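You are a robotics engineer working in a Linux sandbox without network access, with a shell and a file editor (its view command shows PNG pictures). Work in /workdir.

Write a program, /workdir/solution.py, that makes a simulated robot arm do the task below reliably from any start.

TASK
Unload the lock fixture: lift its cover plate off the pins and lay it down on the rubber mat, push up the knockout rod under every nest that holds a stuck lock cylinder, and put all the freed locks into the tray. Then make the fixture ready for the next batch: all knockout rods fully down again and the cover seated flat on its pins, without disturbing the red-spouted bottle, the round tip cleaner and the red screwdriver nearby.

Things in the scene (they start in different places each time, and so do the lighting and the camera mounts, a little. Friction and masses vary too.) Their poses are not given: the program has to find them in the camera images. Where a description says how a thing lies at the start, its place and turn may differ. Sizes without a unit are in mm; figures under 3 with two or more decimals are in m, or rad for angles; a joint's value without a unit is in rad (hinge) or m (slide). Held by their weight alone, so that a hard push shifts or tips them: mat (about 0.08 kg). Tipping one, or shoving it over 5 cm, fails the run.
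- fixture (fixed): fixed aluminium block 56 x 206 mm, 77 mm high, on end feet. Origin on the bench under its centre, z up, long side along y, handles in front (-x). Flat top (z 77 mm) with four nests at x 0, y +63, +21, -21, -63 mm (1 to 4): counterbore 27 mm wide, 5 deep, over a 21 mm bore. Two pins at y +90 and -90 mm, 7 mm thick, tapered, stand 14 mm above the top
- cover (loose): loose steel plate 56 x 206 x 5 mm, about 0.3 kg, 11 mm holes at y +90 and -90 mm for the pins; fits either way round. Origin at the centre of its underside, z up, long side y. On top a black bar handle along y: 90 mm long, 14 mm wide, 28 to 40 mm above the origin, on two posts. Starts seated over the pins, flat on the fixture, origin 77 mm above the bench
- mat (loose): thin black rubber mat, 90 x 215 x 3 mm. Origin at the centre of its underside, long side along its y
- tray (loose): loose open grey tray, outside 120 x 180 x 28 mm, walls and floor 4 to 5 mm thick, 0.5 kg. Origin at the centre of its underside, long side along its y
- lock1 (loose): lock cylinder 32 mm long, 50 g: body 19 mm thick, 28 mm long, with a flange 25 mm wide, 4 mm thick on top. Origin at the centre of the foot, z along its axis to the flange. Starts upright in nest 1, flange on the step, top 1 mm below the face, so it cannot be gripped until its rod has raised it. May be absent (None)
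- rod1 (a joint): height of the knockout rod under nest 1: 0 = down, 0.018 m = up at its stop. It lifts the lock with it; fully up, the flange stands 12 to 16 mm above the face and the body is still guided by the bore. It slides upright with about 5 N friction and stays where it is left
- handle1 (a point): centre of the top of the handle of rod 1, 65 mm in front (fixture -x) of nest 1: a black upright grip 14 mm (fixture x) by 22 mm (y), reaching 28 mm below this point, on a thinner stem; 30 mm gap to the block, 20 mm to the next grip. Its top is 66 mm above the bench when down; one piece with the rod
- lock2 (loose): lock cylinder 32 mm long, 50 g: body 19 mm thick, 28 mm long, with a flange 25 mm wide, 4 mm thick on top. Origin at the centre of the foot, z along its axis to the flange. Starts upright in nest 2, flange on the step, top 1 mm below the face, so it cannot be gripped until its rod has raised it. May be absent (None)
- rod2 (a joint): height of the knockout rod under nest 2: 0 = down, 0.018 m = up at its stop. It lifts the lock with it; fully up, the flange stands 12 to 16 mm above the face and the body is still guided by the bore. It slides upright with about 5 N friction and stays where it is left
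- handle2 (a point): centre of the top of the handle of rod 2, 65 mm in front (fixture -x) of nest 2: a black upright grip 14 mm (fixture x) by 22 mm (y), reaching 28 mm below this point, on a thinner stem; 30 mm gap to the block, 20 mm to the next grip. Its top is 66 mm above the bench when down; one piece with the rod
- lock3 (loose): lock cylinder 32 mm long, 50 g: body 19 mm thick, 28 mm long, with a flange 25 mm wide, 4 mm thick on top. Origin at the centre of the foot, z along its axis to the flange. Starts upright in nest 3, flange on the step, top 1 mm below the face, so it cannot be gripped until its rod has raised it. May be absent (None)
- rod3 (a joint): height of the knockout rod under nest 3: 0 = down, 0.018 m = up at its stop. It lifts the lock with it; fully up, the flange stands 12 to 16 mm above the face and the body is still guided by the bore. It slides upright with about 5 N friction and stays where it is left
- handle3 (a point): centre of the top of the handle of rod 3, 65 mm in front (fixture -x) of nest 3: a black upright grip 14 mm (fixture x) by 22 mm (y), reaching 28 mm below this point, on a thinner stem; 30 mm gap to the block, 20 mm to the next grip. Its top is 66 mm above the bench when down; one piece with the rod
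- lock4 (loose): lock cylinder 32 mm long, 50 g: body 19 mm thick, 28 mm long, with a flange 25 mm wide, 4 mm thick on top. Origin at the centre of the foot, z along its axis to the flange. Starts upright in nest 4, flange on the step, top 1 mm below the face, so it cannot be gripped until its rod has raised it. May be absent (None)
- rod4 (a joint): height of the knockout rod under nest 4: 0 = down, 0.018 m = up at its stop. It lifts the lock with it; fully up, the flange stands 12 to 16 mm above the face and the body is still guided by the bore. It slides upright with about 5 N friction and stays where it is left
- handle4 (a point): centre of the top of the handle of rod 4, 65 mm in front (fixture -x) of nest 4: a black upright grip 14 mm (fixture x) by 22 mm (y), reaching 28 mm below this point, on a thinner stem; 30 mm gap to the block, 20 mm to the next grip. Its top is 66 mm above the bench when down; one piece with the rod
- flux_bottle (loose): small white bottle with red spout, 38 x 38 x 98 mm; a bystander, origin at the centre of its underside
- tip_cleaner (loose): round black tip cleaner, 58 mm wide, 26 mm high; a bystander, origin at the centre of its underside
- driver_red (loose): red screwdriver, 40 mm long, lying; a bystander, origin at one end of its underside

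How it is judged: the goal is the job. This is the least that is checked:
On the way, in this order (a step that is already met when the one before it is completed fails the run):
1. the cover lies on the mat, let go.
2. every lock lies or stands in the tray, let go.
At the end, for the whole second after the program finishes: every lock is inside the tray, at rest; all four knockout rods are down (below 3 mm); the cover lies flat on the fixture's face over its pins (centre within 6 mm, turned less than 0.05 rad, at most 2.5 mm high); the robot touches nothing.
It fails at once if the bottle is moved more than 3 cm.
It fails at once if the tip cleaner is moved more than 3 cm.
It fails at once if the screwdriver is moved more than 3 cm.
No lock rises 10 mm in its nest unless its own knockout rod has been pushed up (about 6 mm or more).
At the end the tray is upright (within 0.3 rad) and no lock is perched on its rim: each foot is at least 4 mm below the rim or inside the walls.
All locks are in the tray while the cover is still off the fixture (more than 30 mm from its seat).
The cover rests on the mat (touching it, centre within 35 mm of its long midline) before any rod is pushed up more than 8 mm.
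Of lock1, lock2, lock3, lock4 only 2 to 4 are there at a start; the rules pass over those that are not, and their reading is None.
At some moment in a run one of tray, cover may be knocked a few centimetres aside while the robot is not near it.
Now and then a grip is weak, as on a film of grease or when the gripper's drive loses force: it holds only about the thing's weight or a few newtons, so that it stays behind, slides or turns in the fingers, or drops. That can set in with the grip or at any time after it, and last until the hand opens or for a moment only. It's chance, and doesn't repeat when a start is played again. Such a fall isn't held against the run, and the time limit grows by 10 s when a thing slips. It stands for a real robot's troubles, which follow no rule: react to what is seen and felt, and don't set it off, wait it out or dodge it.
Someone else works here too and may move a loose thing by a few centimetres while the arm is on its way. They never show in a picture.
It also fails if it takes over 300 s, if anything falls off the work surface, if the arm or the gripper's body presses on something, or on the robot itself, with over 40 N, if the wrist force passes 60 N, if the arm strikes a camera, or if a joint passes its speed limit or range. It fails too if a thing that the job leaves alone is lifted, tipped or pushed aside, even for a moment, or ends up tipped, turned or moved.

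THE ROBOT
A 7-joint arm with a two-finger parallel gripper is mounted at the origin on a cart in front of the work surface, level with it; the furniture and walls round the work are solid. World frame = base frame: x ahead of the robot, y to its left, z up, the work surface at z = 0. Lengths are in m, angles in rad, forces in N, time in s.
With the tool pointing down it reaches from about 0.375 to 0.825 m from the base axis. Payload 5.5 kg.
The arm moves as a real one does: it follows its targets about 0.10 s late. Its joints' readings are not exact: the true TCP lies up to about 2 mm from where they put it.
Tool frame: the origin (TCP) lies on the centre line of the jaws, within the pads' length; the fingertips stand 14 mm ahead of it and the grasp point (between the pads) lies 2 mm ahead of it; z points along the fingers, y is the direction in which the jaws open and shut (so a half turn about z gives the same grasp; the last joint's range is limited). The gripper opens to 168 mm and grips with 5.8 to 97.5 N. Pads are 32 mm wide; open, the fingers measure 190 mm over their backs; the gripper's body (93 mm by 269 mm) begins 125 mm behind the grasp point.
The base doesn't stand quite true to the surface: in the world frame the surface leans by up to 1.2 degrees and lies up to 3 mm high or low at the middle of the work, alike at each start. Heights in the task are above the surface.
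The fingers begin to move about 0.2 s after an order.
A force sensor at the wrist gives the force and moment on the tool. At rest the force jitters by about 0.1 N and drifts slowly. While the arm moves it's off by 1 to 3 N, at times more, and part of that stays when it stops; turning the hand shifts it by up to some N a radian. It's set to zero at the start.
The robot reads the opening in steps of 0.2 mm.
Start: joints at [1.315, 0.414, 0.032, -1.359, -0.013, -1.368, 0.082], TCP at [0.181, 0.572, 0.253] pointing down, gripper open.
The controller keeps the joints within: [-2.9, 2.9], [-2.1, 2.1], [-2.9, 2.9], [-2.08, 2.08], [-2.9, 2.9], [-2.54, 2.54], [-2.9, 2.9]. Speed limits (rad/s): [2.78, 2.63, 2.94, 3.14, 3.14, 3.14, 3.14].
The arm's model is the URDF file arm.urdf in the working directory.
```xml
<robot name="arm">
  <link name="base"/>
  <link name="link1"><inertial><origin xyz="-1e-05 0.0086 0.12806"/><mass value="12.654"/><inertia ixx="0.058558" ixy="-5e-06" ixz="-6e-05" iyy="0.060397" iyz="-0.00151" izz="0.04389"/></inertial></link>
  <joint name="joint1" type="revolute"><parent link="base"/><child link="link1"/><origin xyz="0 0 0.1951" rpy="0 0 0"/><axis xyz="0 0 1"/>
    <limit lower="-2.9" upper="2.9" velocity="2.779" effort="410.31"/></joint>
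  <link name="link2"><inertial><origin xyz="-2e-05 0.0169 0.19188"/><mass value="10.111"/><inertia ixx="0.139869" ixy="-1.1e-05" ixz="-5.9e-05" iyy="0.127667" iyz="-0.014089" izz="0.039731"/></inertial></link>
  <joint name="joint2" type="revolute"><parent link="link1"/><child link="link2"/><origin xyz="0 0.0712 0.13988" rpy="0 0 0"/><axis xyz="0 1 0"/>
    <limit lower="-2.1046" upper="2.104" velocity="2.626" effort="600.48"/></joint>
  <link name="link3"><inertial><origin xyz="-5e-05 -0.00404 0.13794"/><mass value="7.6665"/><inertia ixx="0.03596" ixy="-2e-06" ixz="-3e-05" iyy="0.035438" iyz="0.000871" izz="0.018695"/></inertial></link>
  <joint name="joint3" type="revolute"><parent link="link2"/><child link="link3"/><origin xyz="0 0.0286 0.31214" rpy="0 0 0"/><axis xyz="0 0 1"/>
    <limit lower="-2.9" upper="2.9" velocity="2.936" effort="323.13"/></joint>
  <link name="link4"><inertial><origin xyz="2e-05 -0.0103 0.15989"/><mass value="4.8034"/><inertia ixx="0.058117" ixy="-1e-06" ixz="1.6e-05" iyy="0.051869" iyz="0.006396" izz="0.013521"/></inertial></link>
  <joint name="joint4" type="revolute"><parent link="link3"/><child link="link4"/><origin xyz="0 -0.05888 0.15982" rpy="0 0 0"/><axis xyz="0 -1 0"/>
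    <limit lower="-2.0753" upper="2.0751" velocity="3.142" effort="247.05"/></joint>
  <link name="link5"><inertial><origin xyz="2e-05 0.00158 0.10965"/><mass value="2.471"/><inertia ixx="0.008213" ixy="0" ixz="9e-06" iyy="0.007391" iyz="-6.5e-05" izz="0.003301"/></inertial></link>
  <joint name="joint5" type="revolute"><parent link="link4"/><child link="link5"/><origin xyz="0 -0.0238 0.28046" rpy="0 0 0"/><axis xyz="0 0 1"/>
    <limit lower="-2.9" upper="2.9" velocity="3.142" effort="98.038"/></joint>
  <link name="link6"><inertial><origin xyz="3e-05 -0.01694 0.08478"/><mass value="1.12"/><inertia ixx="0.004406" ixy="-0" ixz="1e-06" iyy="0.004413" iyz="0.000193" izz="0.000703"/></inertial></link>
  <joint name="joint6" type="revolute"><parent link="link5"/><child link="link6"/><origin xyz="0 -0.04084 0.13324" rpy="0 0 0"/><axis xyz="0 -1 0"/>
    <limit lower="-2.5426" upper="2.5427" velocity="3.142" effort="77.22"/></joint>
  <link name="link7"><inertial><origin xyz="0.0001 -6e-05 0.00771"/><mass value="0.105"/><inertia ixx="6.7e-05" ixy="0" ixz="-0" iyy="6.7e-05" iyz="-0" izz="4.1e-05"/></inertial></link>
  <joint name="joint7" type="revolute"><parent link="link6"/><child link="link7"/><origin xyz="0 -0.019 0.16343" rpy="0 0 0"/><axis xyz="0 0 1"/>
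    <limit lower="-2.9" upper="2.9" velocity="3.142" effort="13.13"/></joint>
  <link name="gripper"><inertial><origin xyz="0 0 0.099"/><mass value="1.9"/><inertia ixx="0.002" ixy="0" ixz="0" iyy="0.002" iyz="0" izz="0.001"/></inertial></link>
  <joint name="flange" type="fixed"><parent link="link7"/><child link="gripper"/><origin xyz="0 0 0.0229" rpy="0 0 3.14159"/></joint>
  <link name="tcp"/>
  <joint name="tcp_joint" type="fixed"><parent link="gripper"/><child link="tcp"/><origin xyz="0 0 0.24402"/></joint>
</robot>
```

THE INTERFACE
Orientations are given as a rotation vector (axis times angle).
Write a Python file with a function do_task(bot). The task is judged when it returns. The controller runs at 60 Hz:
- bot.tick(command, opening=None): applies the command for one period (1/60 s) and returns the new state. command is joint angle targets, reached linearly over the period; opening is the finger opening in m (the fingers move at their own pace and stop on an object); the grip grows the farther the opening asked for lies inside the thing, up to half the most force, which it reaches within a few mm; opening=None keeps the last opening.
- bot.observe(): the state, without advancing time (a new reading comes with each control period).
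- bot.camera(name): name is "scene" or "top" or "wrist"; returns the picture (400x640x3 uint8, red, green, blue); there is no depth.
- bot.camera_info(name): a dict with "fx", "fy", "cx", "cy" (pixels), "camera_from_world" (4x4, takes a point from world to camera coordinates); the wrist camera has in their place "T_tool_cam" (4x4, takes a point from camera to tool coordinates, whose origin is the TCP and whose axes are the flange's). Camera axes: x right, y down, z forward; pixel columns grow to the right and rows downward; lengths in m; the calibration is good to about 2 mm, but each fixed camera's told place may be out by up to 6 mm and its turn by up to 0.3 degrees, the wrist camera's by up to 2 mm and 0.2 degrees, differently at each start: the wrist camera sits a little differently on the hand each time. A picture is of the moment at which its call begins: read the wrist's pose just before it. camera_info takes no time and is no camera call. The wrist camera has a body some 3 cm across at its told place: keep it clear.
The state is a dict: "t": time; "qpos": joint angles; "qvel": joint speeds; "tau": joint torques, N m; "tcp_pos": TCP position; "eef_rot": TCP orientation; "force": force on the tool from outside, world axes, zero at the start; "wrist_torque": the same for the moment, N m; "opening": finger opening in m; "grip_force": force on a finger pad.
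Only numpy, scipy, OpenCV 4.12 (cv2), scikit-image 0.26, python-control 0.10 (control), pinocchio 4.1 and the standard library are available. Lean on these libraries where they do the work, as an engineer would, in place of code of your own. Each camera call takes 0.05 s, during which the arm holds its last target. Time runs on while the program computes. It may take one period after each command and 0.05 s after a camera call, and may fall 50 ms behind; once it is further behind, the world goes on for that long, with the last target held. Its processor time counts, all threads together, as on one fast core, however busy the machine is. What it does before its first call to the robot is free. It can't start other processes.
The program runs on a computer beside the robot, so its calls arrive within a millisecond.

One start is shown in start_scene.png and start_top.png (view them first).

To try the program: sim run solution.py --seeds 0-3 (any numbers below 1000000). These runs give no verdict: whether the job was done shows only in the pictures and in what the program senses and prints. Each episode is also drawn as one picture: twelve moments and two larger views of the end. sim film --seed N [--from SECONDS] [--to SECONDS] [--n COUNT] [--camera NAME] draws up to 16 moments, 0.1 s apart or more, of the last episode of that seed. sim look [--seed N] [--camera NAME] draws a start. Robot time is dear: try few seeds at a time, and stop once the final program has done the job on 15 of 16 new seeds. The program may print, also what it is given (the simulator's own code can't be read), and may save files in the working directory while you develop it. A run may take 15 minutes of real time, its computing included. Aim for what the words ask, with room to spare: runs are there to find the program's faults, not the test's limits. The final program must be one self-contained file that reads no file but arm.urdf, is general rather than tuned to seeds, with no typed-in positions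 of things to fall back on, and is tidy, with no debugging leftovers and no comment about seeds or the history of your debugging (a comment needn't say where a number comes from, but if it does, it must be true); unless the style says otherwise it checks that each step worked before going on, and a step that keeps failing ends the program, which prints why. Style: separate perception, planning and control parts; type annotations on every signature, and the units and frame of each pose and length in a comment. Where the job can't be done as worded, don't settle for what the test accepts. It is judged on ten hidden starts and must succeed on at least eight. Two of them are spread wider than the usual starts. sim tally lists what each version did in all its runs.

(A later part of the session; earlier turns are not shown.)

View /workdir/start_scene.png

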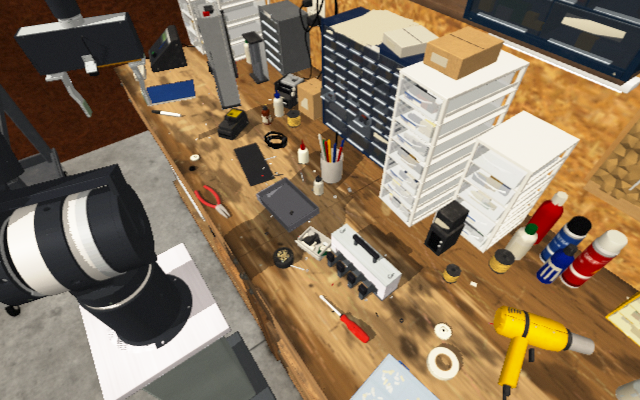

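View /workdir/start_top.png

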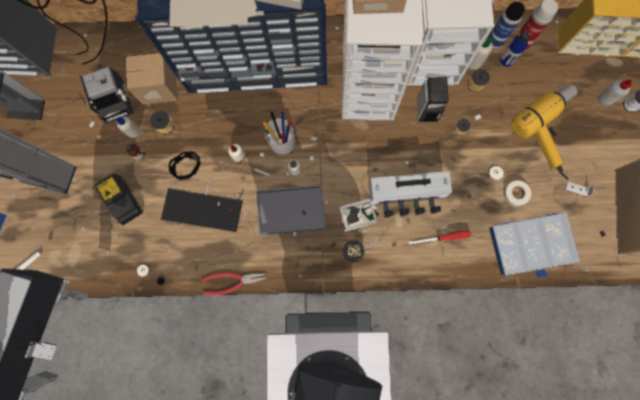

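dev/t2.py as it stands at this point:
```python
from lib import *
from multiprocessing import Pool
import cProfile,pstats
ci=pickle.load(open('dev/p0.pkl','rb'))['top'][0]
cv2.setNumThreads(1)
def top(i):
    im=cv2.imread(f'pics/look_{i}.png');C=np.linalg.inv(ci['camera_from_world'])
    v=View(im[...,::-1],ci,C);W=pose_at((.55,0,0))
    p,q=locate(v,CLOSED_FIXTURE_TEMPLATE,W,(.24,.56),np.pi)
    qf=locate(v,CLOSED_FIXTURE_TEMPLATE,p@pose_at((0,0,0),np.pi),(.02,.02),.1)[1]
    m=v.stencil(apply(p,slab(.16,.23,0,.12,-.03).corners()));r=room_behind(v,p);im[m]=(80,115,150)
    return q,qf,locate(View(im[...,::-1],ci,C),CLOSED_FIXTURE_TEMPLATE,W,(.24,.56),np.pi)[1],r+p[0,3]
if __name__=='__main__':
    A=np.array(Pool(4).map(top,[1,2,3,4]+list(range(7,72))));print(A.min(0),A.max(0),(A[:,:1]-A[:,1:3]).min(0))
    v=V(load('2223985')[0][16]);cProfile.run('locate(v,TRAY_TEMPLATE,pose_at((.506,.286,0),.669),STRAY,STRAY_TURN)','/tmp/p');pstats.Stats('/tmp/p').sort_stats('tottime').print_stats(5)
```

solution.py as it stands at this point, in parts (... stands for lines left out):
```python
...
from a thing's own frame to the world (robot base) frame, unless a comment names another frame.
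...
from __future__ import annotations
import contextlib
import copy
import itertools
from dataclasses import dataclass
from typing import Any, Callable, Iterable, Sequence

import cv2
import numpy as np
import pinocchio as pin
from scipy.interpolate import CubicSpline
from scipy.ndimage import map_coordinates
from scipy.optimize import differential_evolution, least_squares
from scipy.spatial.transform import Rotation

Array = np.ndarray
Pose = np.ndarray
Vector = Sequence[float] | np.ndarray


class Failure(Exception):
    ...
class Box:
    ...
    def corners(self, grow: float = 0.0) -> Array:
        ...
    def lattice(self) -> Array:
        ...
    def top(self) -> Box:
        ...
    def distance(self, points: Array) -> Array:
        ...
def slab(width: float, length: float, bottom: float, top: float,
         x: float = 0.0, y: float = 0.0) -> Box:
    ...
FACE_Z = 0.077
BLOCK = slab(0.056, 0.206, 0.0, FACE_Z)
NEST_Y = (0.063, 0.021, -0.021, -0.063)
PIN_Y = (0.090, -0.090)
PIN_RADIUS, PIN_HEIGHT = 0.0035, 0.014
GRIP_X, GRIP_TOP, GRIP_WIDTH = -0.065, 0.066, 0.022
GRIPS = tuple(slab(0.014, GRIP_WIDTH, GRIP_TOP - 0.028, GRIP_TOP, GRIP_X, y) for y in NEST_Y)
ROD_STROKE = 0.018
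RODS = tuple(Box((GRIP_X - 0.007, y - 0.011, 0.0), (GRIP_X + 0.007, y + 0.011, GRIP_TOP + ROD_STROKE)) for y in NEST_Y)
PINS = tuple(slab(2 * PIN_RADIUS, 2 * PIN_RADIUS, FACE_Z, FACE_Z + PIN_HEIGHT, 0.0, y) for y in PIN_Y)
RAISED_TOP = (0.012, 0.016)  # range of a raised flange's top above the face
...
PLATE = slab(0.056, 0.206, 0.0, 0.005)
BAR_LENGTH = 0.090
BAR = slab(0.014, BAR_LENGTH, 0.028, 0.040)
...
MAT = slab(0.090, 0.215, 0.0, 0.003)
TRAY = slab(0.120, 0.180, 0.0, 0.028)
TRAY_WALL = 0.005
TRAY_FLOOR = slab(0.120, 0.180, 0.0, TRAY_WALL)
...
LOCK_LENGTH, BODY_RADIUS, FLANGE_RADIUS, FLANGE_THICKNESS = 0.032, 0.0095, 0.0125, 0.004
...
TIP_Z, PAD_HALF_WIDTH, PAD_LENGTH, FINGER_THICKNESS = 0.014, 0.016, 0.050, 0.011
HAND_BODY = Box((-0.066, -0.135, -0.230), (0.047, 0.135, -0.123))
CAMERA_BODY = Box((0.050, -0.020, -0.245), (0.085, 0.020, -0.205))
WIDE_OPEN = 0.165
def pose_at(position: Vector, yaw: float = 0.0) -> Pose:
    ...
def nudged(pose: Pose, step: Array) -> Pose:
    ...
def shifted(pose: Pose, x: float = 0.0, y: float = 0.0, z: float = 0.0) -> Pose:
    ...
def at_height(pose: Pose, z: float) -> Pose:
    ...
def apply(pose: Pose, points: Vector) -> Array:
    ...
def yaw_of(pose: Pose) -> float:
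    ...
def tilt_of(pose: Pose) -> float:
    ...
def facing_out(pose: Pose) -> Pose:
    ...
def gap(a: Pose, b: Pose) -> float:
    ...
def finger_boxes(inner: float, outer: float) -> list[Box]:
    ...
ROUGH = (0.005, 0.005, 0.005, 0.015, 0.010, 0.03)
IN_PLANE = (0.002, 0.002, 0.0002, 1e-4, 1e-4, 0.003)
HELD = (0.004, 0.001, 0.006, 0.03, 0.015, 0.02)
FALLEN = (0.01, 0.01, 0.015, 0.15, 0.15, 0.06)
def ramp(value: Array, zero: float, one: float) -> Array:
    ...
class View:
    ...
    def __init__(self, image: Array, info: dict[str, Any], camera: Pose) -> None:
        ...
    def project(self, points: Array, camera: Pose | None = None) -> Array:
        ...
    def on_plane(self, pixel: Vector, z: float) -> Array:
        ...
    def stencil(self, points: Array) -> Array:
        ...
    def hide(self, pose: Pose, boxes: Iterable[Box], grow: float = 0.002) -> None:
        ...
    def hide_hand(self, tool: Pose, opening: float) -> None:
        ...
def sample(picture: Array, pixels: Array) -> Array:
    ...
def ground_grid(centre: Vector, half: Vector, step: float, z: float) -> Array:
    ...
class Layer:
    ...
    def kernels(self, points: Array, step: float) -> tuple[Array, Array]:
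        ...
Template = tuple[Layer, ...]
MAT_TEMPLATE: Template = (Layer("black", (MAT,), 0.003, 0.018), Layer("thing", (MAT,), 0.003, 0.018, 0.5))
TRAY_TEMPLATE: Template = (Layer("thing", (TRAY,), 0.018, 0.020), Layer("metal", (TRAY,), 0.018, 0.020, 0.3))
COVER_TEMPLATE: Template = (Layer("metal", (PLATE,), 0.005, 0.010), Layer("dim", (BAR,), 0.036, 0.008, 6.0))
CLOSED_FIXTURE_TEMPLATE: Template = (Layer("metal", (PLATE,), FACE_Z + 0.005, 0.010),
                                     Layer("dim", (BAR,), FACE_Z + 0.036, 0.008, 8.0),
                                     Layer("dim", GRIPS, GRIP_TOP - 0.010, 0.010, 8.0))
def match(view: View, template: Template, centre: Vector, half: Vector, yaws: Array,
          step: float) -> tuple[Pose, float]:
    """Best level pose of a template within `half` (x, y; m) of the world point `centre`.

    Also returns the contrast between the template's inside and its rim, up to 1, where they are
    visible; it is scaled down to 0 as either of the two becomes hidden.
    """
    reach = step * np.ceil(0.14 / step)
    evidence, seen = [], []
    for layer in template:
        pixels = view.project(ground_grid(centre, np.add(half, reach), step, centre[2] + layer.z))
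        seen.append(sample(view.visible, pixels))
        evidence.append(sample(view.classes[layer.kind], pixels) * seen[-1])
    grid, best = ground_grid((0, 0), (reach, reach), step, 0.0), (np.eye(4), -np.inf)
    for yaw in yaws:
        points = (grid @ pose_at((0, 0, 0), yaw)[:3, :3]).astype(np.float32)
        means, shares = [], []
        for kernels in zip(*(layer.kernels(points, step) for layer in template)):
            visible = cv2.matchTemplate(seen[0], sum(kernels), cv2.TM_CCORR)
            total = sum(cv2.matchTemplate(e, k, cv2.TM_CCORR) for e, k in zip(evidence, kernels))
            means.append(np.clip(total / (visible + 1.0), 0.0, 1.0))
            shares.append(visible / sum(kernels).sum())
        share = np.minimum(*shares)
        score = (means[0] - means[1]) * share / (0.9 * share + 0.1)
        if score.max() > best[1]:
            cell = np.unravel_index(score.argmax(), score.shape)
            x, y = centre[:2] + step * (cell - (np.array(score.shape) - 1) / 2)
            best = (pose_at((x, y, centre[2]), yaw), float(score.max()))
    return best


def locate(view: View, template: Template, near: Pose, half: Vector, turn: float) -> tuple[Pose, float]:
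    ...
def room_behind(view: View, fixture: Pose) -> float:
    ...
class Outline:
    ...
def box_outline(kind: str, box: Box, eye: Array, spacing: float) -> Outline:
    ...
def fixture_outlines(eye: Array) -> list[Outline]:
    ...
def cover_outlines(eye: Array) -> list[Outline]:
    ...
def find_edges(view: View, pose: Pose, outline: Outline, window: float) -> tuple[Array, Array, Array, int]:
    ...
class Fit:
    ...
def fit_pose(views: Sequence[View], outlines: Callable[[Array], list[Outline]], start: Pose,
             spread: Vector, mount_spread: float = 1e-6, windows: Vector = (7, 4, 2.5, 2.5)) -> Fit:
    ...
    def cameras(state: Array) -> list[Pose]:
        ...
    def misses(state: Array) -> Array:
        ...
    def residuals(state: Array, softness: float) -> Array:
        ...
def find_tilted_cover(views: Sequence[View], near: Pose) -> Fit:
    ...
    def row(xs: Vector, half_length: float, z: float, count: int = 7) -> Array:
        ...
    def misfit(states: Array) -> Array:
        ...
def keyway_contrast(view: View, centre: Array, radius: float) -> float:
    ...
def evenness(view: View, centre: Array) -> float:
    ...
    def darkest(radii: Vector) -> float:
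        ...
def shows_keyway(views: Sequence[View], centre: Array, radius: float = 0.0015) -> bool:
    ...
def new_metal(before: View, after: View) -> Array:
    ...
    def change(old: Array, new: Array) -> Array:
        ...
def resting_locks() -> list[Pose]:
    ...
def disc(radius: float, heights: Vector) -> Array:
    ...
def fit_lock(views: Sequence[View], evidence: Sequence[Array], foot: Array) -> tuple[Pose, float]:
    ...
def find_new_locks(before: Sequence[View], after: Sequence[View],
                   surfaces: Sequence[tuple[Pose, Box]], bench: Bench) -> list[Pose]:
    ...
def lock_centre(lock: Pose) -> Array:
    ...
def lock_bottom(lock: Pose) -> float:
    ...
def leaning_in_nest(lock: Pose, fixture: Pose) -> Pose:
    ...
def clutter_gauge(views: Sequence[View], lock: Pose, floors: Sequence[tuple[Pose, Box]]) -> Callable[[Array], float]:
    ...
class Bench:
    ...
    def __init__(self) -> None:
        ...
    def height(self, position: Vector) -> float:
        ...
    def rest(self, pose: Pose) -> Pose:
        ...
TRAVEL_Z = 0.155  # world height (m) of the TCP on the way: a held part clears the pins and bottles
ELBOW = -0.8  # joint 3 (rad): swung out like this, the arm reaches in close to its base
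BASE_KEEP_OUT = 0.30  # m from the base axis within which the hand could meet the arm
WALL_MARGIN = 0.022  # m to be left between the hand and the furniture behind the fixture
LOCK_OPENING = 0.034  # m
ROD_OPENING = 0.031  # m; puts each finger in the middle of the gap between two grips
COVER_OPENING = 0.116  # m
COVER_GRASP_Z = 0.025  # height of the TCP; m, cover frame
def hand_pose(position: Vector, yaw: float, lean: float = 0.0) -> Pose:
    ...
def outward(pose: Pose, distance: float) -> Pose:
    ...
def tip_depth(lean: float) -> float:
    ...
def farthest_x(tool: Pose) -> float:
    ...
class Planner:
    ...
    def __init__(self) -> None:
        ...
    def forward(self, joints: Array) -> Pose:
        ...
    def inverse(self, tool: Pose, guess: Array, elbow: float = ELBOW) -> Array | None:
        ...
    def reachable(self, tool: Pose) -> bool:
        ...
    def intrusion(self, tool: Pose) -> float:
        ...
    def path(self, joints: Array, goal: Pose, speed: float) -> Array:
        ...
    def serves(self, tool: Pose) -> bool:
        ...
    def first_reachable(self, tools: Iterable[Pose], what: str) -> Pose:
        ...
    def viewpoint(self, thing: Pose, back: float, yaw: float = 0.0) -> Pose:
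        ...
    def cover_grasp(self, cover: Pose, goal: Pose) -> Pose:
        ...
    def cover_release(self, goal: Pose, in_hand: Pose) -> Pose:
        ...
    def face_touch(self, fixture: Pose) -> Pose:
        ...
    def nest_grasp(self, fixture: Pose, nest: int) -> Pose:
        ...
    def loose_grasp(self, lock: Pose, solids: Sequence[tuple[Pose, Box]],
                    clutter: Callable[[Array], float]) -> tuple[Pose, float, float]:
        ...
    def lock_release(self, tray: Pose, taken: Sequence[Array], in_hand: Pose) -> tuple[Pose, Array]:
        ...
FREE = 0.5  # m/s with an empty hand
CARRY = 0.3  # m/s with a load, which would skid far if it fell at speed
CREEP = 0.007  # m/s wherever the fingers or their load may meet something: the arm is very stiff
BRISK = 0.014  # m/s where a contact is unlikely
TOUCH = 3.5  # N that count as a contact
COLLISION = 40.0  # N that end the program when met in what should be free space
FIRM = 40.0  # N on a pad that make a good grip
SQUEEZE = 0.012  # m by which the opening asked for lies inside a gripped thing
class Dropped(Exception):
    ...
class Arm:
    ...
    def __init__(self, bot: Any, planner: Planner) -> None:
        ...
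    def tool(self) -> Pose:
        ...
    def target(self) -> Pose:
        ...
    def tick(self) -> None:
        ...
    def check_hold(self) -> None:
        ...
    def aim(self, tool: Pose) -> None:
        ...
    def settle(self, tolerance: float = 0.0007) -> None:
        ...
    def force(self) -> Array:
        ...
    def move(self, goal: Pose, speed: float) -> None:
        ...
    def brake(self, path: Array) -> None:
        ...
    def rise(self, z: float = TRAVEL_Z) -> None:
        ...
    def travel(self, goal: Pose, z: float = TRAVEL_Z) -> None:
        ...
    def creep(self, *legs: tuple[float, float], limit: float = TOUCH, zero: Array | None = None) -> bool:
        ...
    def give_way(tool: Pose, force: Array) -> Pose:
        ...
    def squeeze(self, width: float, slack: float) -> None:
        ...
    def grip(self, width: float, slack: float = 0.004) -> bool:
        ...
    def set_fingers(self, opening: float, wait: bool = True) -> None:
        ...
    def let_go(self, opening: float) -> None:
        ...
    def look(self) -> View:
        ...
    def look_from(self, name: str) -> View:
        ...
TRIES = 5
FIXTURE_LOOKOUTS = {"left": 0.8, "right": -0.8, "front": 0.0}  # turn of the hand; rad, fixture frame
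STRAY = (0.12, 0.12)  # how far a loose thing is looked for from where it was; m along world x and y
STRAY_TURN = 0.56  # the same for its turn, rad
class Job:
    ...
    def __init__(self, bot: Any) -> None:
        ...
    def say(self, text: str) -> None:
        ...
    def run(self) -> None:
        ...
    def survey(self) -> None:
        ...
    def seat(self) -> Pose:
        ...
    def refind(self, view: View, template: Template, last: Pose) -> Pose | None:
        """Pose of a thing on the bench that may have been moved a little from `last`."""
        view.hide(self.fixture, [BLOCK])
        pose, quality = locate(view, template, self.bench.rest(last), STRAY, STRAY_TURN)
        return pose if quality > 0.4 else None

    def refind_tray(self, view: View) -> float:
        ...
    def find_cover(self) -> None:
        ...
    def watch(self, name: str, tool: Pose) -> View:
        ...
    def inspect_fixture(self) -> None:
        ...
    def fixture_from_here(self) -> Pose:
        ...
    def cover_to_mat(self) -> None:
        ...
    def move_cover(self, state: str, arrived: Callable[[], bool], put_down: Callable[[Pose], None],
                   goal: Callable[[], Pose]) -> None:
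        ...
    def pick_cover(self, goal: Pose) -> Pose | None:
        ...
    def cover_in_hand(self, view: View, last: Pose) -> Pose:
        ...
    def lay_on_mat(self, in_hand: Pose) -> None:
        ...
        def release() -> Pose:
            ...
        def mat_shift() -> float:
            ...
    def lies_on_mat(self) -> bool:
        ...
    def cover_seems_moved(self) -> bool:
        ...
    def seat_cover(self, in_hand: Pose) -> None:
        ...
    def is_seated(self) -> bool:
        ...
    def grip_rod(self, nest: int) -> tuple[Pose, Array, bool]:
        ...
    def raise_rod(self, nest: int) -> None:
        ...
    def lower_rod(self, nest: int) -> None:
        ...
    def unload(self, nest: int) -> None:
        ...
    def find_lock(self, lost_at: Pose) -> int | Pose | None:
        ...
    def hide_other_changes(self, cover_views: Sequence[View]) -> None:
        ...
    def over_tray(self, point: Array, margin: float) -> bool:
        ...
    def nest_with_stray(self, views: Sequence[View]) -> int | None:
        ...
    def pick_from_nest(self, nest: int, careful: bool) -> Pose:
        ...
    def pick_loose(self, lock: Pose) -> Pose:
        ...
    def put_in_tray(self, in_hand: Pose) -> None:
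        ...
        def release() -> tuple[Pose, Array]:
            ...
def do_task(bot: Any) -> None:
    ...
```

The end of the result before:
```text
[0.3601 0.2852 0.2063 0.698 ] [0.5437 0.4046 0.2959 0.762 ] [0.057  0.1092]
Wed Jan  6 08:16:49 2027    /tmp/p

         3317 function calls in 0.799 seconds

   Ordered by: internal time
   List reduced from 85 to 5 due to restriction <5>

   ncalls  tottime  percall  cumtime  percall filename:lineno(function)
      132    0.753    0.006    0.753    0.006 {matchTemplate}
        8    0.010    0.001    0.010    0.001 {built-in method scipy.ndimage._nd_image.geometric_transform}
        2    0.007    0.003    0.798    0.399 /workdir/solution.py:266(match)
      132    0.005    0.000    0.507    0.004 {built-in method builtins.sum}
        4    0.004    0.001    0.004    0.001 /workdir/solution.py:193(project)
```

```bash
cd /workdir; python - <<'E'
s=open('solution.py').read()
s=s.replace('cv2.matchTemplate(seen[0], sum(kernels), cv2.TM_CCORR)','correlate(seen[0], sum(kernels), "valid", "fft")').replace('cv2.matchTemplate(e, k, cv2.TM_CCORR)','correlate(e, k, "valid", "fft")').replace('from scipy.spatial','from scipy.signal import correlate\nfrom scipy.spatial')
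s=s.replace('return pose if quality > 0.4 else None','return pose if quality > 0.35 else None')
open('solution.py','w').write(s)
E
OMP_NUM_THREADS=1 python dev/t2.py | cut -c1-150 | head -10; sim run solution.py --seeds 100,104-106 || sim run solution.py --seeds 104-107
```

```text
[0.3601 0.2852 0.2063 0.698 ] [0.5437 0.4046 0.2959 0.762 ] [0.057  0.1092]
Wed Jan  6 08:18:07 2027    /tmp/p

         45716 function calls (45708 primitive calls) in 0.215 seconds

   Ordered by: internal time
   List reduced from 155 to 5 due to restriction <5>

   ncalls  tottime  percall  cumtime  percall filename:lineno(function)
      264    0.073    0.000    0.073    0.000 {built-in method scipy.fft._pocketfft.pypocketfft.r2c}
seed 100: ran (233.93 s, 7.22 s of it while the program computed)
  peaks (forces smoothed over 0.04 s; joint_speed as a share of its limit): {'wrist_N': 26.98, 'joint_speed': 0.54}; upsets: ['cover knocked at 26.5 s']
  printed:
      25.7 s  the cover is on the mat
      34.5 s  locks in nests [1, 2, 3, 4]
      46.0 s  the cover may have been knocked off the mat
      68.5 s  the cover is on the mat
      99.0 s  lock 1 is in the tray
     129.4 s  lock 2 is in the tray
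     160.7 s  lock 3 is in the tray
     191.7 s  lock 4 is in the tray
     197.8 s  rod 4 is down
     201.7 s  rod 3 is down
     205.8 s  rod 2 is down
     209.6 s  rod 1 is down
     230.2 s  the cover is seated on its pins
     232.6 s  done
seed 104: ran (163.97 s, 5.25 s of it while the program computed)
  peaks (forces smoothed over 0.04 s; joint_speed as a share of its limit): {'wrist_N': 32.88, 'joint_speed': 0.54}; upsets: ['tray knocked at 31.0 s']
  printed:
      25.9 s  the cover is on the mat
      34.3 s  locks in nests [1, 3, 4]
      69.3 s  lock 1 is in the tray
      98.6 s  lock 3 is in the tray
     127.7 s  lock 4 is in the tray
     133.2 s  rod 4 is down
     137.0 s  rod 3 is down
     140.6 s  rod 1 is down
     160.7 s  the cover is seated on its pins
     162.7 s  done
seed 105: ran (135.09 s, 5.83 s of it while the program computed)
  peaks (forces smoothed over 0.04 s; joint_speed as a share of its limit): {'wrist_N': 31.77, 'joint_speed': 0.54}; upsets: ['mat was moved 29 mm at 4.8 s', 'tray knocked at 31.1 s']
  printed:
      25.3 s  the cover is on the mat
      34.8 s  locks in nests [1, 3]
      70.3 s  lock 1 is in the tray
     100.6 s  lock 3 is in the tray
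     106.4 s  rod 3 is down
     110.7 s  rod 1 is down
     131.3 s  the cover is seated on its pins
     133.8 s  done
seed 106: ran (138.73 s, 5.92 s of it while the program computed)
  peaks (forces smoothed over 0.04 s; joint_speed as a share of its limit): {'wrist_N': 33.26, 'joint_speed': 0.54}; upsets: ['tray knocked at 48.1 s']
  printed:
      28.3 s  the cover is on the mat
      37.0 s  locks in nests [1, 3]
      72.9 s  lock 1 is in the tray
     102.5 s  lock 3 is in the tray
     108.0 s  rod 3 is down
     111.9 s  rod 1 is down
     135.6 s  the cover is seated on its pins
     137.4 s  done
seed 100 drawn, picture: /workdir/pics/film_22_100.png
seed 104 drawn, picture: /workdir/pics/film_22_104.png
seed 105 drawn, picture: /workdir/pics/film_22_105.png
seed 106 drawn, picture: /workdir/pics/film_22_106.png
4 run
```

```bash
cd /workdir; cat > dev/ends.py <<'E'
import sys,cv2,glob,os,numpy as np
L=[]
for s in sys.argv[1:]:
    f=max(glob.glob(f'pics/film_*_{s}.png'),key=os.path.getmtime);im=cv2.imread(f)[675:]
    a=cv2.resize(im[60:310,140:460],None,fx=1.5,fy=1.5,interpolation=cv2.INTER_CUBIC);b=cv2.resize(im[110:335,820:1108],(480,375),interpolation=cv2.INTER_CUBIC)
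    o=np.hstack([a,b]);cv2.putText(o,s,(5,30),0,1,(0,255,0),2);L.append(o)
if len(L)%2:L.append(L[0]*0)
cv2.imwrite('m.png',np.vstack([np.hstack(L[i:i+2]) for i in range(0,len(L),2)]))
E
python dev/ends.py 100 101 102 103 104 105 106
```

View /workdir/m.png

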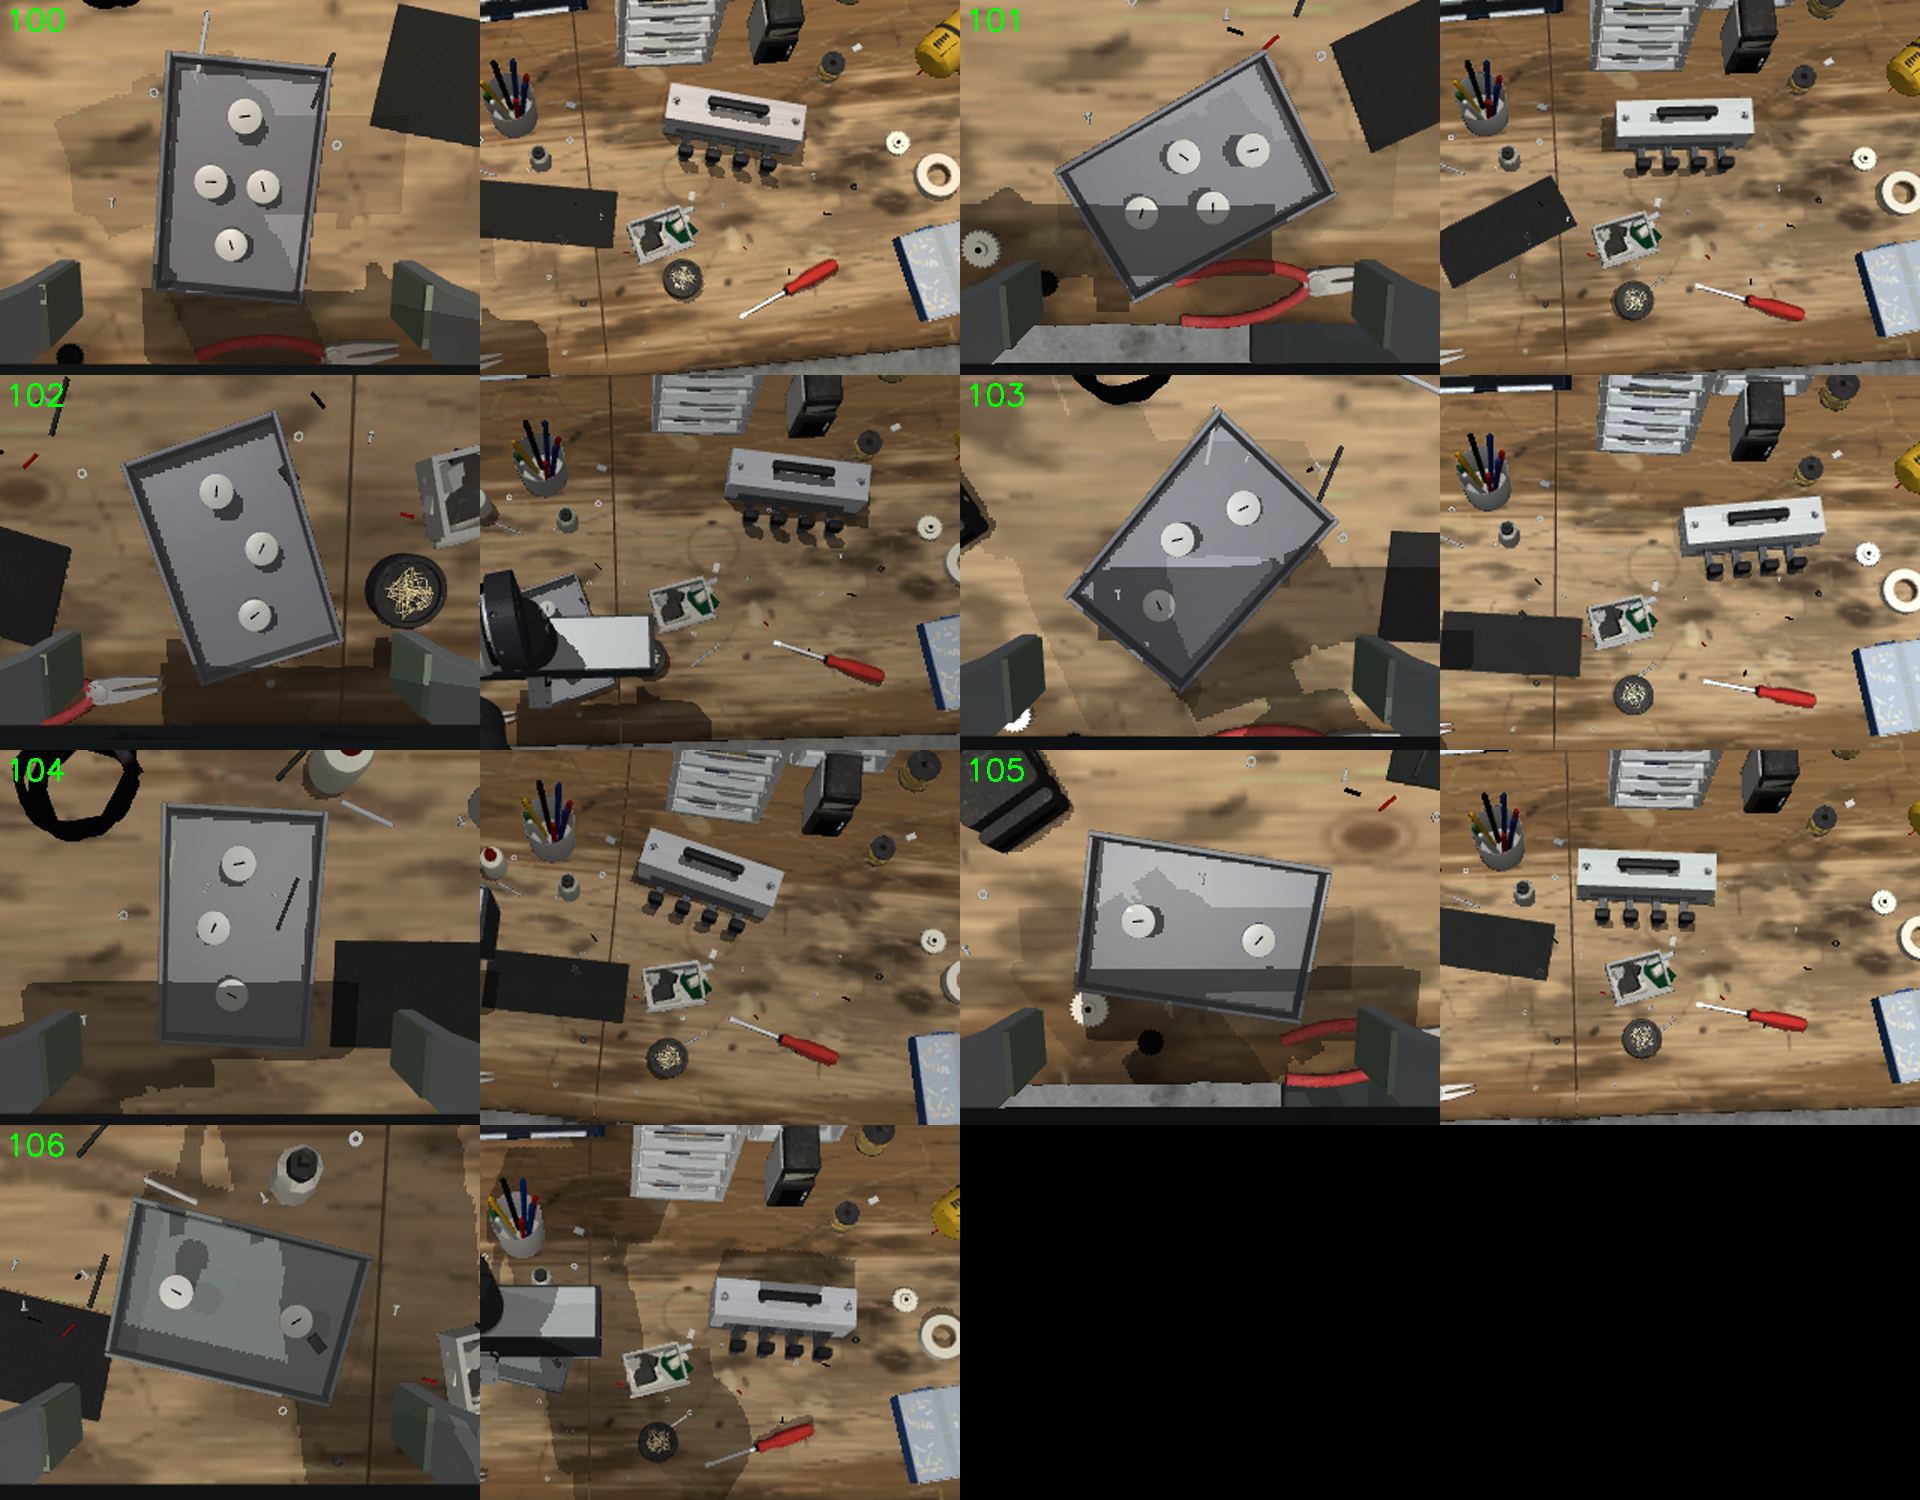

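```bash
cd /workdir; sim run solution.py --seeds 107-112 | grep -vE "rod . is down|drawn"; python dev/ends.py 107 108 109 110 111 112
```

View /workdir/m.png

```text
seed 107: ran (176.06 s, 5.19 s of it while the program computed)
  peaks (forces smoothed over 0.04 s; joint_speed as a share of its limit): {'wrist_N': 23.31, 'joint_speed': 0.54}; upsets: ['tray knocked at 54.8 s']
  printed:
      25.4 s  the cover is on the mat
      34.7 s  locks in nests [2, 3, 4]
      70.1 s  lock 2 is in the tray
     101.5 s  lock 3 is in the tray
     135.8 s  lock 4 is in the tray
     171.6 s  the cover is seated on its pins
     174.8 s  done
seed 108: ran (197.89 s, 5.67 s of it while the program computed)
  peaks (forces smoothed over 0.04 s; joint_speed as a share of its limit): {'wrist_N': 28.94, 'joint_speed': 0.54}; upsets: ['mat was moved 27 mm at 3.1 s', 'tray knocked at 68.1 s']
  printed:
      26.6 s  the cover is on the mat
      35.4 s  locks in nests [1, 2, 3, 4]
      67.3 s  lock 1 is in the tray
      97.3 s  lock 2 is in the tray
     125.9 s  lock 3 is in the tray
     153.7 s  lock 4 is in the tray
     194.1 s  the cover is seated on its pins
     196.6 s  done
seed 109: ran (136.76 s, 4.51 s of it while the program computed)
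  peaks (forces smoothed over 0.04 s; joint_speed as a share of its limit): {'wrist_N': 22.88, 'joint_speed': 0.54}
  printed:
      27.4 s  the cover is on the mat
      36.6 s  locks in nests [1, 2]
      72.0 s  lock 1 is in the tray
     100.9 s  lock 2 is in the tray
     133.0 s  the cover is seated on its pins
     135.5 s  done
seed 110: ran (171.23 s, 5.42 s of it while the program computed)
  peaks (forces smoothed over 0.04 s; joint_speed as a share of its limit): {'wrist_N': 23.34, 'joint_speed': 0.54}; upsets: ['cover knocked at 52.1 s']
  printed:
      27.5 s  the cover is on the mat
      35.6 s  locks in nests [2, 3, 4]
      68.7 s  lock 2 is in the tray
      97.9 s  lock 3 is in the tray
     128.3 s  lock 4 is in the tray
     167.9 s  the cover is seated on its pins
     169.9 s  done
seed 111: ran (196.54 s, 5.69 s of it while the program computed)
  peaks (forces smoothed over 0.04 s; joint_speed as a share of its limit): {'wrist_N': 35.96, 'joint_speed': 0.54}; upsets: ['tray knocked at 13.7 s']
  printed:
      27.1 s  the cover is on the mat
      36.6 s  locks in nests [1, 2, 3, 4]
      68.6 s  lock 1 is in the tray
      96.7 s  lock 2 is in the tray
     124.8 s  lock 3 is in the tray
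     153.1 s  lock 4 is in the tray
     193.5 s  the cover is seated on its pins
     195.2 s  done
seed 112: ran (130.87 s, 4.33 s of it while the program computed)
  peaks (forces smoothed over 0.04 s; joint_speed as a share of its limit): {'wrist_N': 24.95, 'joint_speed': 0.54}; upsets: ['tray knocked at 65.7 s']
  printed:
      24.4 s  the cover is on the mat
      32.6 s  locks in nests [3, 4]
      64.8 s  lock 3 is in the tray
      96.9 s  lock 4 is in the tray
     127.4 s  the cover is seated on its pins
     129.6 s  done
6 run
```

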